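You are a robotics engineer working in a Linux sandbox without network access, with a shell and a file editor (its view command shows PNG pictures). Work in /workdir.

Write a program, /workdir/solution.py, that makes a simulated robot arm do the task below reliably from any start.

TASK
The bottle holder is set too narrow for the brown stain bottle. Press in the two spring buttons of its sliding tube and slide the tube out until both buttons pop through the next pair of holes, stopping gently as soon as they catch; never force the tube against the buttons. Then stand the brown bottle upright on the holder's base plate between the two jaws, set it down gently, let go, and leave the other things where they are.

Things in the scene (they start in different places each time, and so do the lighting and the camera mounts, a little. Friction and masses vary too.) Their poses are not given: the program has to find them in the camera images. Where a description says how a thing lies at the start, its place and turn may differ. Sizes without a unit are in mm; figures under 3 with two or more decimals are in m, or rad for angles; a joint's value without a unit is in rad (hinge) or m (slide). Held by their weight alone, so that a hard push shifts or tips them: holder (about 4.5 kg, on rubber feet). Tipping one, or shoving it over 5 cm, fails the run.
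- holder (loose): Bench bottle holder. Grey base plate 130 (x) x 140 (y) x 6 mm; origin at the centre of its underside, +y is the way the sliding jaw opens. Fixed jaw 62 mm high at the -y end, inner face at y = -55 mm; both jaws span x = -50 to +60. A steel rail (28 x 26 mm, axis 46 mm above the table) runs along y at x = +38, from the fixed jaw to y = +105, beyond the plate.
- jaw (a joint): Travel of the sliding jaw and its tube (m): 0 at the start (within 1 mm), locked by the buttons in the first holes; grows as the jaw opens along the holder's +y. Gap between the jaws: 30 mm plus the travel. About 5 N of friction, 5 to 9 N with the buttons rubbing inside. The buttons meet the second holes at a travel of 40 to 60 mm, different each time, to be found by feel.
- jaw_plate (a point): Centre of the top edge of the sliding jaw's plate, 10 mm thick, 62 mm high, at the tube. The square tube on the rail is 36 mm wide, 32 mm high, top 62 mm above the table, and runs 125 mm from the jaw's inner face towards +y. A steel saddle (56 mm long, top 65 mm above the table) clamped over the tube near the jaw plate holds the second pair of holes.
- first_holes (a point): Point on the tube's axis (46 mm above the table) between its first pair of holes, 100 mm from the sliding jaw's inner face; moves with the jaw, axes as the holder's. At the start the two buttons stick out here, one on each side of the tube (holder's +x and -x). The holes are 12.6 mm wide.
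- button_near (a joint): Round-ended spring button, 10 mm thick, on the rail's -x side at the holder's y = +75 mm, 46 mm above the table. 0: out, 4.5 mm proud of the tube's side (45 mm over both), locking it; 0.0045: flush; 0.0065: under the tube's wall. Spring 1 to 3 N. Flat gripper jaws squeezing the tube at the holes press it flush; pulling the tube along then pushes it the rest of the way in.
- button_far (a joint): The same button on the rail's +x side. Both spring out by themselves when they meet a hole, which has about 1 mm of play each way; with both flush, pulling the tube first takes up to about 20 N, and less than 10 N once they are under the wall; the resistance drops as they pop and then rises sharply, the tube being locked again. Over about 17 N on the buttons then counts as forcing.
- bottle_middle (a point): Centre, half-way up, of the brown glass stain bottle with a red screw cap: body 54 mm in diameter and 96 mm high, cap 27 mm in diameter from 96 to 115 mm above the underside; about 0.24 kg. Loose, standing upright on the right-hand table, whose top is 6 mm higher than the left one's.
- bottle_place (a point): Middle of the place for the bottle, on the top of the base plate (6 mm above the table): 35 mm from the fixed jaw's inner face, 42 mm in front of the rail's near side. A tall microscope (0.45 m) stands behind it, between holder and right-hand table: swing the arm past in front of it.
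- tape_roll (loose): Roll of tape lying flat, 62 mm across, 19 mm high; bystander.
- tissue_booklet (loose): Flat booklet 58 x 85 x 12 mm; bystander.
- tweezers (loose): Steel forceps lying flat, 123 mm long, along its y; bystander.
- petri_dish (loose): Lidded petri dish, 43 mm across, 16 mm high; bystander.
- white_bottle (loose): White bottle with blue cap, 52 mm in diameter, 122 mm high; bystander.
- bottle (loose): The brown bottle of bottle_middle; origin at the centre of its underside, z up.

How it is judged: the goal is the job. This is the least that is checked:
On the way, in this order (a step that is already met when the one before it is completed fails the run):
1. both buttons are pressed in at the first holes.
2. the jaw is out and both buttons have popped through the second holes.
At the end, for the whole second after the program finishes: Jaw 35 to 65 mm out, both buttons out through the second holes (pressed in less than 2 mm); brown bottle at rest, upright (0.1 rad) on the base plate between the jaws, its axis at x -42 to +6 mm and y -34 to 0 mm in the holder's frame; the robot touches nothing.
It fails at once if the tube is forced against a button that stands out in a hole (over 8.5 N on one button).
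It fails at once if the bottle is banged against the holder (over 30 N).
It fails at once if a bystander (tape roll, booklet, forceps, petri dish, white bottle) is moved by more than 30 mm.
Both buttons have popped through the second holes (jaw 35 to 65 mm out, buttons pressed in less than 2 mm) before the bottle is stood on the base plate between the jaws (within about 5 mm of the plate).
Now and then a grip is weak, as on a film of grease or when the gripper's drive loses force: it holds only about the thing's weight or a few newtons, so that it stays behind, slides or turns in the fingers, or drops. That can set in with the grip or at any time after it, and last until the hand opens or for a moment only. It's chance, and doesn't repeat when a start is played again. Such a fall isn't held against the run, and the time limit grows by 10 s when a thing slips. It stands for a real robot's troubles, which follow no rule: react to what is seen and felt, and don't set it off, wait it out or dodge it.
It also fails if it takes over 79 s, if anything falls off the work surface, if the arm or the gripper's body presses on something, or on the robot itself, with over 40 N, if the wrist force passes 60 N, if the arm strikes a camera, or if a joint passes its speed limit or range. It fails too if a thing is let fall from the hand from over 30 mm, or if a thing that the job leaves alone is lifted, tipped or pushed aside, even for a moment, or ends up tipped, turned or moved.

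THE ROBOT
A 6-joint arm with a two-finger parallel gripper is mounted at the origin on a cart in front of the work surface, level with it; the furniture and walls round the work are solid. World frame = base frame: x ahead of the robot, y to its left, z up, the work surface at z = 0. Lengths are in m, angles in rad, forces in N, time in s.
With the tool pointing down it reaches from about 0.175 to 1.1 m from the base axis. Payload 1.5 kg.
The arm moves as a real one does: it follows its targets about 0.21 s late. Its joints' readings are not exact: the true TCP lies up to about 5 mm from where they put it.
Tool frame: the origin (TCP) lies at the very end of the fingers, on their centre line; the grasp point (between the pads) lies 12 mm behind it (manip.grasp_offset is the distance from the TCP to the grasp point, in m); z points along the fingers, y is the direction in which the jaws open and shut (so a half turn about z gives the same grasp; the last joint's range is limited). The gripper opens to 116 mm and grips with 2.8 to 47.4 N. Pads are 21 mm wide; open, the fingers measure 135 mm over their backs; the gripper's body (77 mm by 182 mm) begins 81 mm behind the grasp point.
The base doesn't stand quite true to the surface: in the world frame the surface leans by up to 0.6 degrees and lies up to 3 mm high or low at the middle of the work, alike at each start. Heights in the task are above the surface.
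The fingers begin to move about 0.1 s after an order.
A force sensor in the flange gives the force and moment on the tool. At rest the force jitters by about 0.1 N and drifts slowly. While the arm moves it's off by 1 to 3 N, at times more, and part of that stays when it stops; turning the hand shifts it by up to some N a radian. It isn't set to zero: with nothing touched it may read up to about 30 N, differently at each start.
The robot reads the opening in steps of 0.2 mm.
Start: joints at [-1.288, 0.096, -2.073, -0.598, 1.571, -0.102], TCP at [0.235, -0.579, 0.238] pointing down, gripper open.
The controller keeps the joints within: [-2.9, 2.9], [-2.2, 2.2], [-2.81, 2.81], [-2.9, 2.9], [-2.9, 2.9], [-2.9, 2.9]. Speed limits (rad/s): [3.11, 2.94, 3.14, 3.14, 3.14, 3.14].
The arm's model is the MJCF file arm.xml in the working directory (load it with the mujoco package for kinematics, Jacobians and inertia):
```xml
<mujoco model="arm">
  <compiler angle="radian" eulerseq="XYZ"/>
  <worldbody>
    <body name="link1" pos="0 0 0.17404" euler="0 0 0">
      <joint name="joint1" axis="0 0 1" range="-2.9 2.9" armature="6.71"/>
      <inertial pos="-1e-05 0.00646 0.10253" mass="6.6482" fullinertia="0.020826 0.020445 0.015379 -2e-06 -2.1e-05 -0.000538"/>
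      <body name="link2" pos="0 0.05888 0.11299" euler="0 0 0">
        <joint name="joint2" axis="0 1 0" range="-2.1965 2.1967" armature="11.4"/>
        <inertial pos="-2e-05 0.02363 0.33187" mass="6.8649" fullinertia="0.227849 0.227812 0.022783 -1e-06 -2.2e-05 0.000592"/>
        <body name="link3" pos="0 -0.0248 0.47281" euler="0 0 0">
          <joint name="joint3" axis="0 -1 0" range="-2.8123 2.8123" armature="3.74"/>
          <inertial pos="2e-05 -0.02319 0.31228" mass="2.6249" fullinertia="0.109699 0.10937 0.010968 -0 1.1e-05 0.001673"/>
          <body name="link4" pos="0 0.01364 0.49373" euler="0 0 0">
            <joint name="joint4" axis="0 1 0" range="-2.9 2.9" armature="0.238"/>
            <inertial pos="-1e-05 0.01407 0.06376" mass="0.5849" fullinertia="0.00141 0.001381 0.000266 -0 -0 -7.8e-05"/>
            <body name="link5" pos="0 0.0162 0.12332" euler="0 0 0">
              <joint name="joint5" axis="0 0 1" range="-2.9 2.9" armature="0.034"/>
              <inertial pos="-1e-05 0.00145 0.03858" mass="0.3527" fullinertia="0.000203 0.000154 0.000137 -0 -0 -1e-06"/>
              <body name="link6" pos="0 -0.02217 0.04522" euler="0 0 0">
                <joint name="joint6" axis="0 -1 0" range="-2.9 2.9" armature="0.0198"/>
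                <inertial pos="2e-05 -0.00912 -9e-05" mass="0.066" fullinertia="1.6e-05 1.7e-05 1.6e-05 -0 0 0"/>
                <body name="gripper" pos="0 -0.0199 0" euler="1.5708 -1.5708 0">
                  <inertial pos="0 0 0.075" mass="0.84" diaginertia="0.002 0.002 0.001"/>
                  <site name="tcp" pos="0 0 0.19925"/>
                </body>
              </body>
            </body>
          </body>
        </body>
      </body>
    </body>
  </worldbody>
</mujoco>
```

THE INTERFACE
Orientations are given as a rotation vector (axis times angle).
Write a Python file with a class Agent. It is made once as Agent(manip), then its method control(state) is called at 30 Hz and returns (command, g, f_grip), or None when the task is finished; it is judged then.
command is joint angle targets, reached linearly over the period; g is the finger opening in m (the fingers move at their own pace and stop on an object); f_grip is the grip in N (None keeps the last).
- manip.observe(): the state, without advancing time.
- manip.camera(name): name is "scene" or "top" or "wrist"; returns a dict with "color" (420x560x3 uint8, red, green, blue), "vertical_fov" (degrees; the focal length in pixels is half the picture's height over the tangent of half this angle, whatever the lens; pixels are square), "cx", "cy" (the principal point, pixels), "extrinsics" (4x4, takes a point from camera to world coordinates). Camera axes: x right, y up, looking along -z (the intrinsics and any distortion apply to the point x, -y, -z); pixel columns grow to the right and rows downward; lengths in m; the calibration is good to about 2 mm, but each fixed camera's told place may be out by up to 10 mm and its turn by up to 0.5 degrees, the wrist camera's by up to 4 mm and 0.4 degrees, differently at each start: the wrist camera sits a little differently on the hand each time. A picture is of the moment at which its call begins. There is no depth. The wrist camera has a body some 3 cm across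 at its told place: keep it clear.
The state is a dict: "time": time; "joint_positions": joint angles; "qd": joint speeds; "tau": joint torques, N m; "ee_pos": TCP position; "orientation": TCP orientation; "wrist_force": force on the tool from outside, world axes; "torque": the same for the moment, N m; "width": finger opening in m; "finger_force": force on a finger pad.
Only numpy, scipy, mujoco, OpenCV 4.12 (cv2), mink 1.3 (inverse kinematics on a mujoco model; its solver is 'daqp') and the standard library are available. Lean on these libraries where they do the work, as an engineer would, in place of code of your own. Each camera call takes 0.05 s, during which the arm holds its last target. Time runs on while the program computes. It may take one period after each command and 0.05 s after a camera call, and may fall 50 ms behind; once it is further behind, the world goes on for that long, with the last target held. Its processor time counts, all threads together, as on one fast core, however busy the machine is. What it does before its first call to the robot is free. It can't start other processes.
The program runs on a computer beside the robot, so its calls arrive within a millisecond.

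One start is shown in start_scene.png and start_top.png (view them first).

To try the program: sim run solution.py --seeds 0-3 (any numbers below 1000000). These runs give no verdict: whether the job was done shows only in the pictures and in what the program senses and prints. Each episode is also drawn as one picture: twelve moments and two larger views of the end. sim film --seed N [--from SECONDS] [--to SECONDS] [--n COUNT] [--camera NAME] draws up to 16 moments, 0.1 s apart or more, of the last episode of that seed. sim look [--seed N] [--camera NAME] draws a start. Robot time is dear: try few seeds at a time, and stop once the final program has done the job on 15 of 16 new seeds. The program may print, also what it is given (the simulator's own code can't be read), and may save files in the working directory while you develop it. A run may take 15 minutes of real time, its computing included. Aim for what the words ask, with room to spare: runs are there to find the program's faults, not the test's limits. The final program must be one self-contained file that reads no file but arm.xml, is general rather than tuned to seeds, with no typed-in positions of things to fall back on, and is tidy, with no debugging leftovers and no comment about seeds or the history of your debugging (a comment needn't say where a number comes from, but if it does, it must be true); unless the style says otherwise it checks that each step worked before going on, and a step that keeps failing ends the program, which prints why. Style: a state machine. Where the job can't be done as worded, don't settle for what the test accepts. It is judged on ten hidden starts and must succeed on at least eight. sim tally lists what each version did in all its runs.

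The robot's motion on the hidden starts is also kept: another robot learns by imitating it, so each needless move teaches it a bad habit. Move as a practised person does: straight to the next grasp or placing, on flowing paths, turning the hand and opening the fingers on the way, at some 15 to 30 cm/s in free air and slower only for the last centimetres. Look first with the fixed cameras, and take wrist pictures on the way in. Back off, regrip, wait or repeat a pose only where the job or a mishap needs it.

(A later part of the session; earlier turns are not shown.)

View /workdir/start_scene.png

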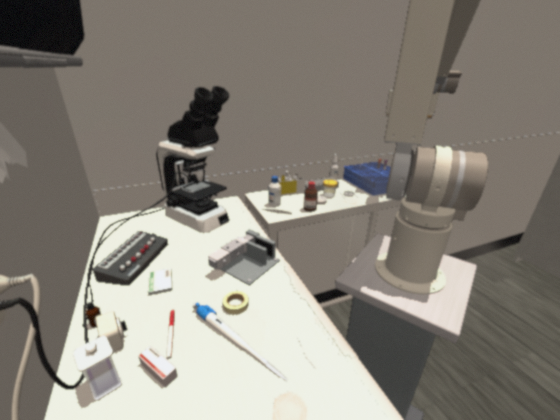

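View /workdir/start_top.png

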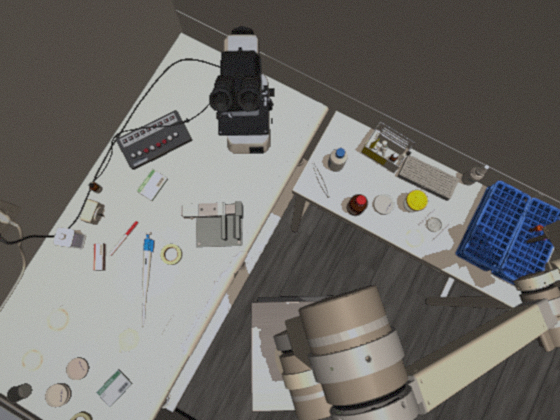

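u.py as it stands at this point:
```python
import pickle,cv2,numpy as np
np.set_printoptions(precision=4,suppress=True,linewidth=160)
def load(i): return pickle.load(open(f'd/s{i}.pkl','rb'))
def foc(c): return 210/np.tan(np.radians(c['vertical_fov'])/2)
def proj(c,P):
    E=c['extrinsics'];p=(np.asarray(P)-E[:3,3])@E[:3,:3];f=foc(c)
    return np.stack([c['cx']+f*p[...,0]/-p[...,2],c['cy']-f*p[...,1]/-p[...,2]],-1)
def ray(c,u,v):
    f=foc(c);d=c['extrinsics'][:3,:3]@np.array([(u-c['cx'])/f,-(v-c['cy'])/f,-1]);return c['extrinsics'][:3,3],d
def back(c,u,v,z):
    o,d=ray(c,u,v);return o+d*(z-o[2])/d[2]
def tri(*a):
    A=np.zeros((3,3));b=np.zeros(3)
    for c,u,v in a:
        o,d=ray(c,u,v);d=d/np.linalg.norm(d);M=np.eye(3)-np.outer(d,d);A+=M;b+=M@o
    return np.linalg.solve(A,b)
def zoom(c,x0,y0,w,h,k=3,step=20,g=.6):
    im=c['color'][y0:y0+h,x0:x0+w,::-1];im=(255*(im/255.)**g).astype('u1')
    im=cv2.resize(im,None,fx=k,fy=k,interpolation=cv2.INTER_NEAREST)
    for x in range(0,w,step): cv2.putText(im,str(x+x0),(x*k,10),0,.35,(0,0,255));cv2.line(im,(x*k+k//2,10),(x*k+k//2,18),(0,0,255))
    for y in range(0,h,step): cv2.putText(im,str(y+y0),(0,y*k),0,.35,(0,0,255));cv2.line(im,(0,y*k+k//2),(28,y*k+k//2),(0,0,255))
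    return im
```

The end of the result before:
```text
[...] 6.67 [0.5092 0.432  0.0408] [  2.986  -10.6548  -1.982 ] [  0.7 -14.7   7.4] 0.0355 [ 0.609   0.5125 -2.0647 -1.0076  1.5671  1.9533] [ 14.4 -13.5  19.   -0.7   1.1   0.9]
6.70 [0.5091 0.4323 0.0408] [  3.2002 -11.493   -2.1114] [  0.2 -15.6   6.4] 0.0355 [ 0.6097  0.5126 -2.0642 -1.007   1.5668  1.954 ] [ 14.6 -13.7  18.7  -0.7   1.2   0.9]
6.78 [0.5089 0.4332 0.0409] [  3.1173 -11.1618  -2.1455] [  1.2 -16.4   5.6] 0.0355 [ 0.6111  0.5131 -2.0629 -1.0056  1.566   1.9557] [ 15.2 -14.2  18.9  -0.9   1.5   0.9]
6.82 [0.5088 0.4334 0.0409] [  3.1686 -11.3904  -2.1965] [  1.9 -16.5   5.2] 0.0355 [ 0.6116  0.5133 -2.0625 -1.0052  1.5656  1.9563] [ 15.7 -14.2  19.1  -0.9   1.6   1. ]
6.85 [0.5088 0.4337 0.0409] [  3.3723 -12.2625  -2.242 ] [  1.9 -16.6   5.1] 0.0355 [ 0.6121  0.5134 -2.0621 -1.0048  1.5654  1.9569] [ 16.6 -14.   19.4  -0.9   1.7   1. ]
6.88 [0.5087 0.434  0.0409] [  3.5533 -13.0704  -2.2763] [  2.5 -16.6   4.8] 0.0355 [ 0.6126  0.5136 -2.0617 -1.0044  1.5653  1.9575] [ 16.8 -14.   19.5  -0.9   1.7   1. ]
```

```bash
cd /workdir; python - <<'E'
from u import *
ims=[]
for i in (0,1,2):
    d=load(i);row=[]
    for k,box in(('scene',(120,60,150,190)),('top',(180,0,150,190))):
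        c=d[k];im=zoom(c,*box,k=4,step=20,g=.5)
        for x,col in((.58,(0,255,0)),(.62,(0,200,255))):
          for y in (.1,.2):
            for z in np.arange(0,.5,.05):
                q=(proj(c,[x,y,z])-box[:2]+.5)*4;cv2.circle(im,tuple(q.astype(int)),3 if round(z*20)%2==0 else 1,col,-1)
        row.append(im)
    ims.append(np.vstack(row))
cv2.imwrite('d/a.png',np.hstack(ims))
E
```

View /workdir/d/a.png

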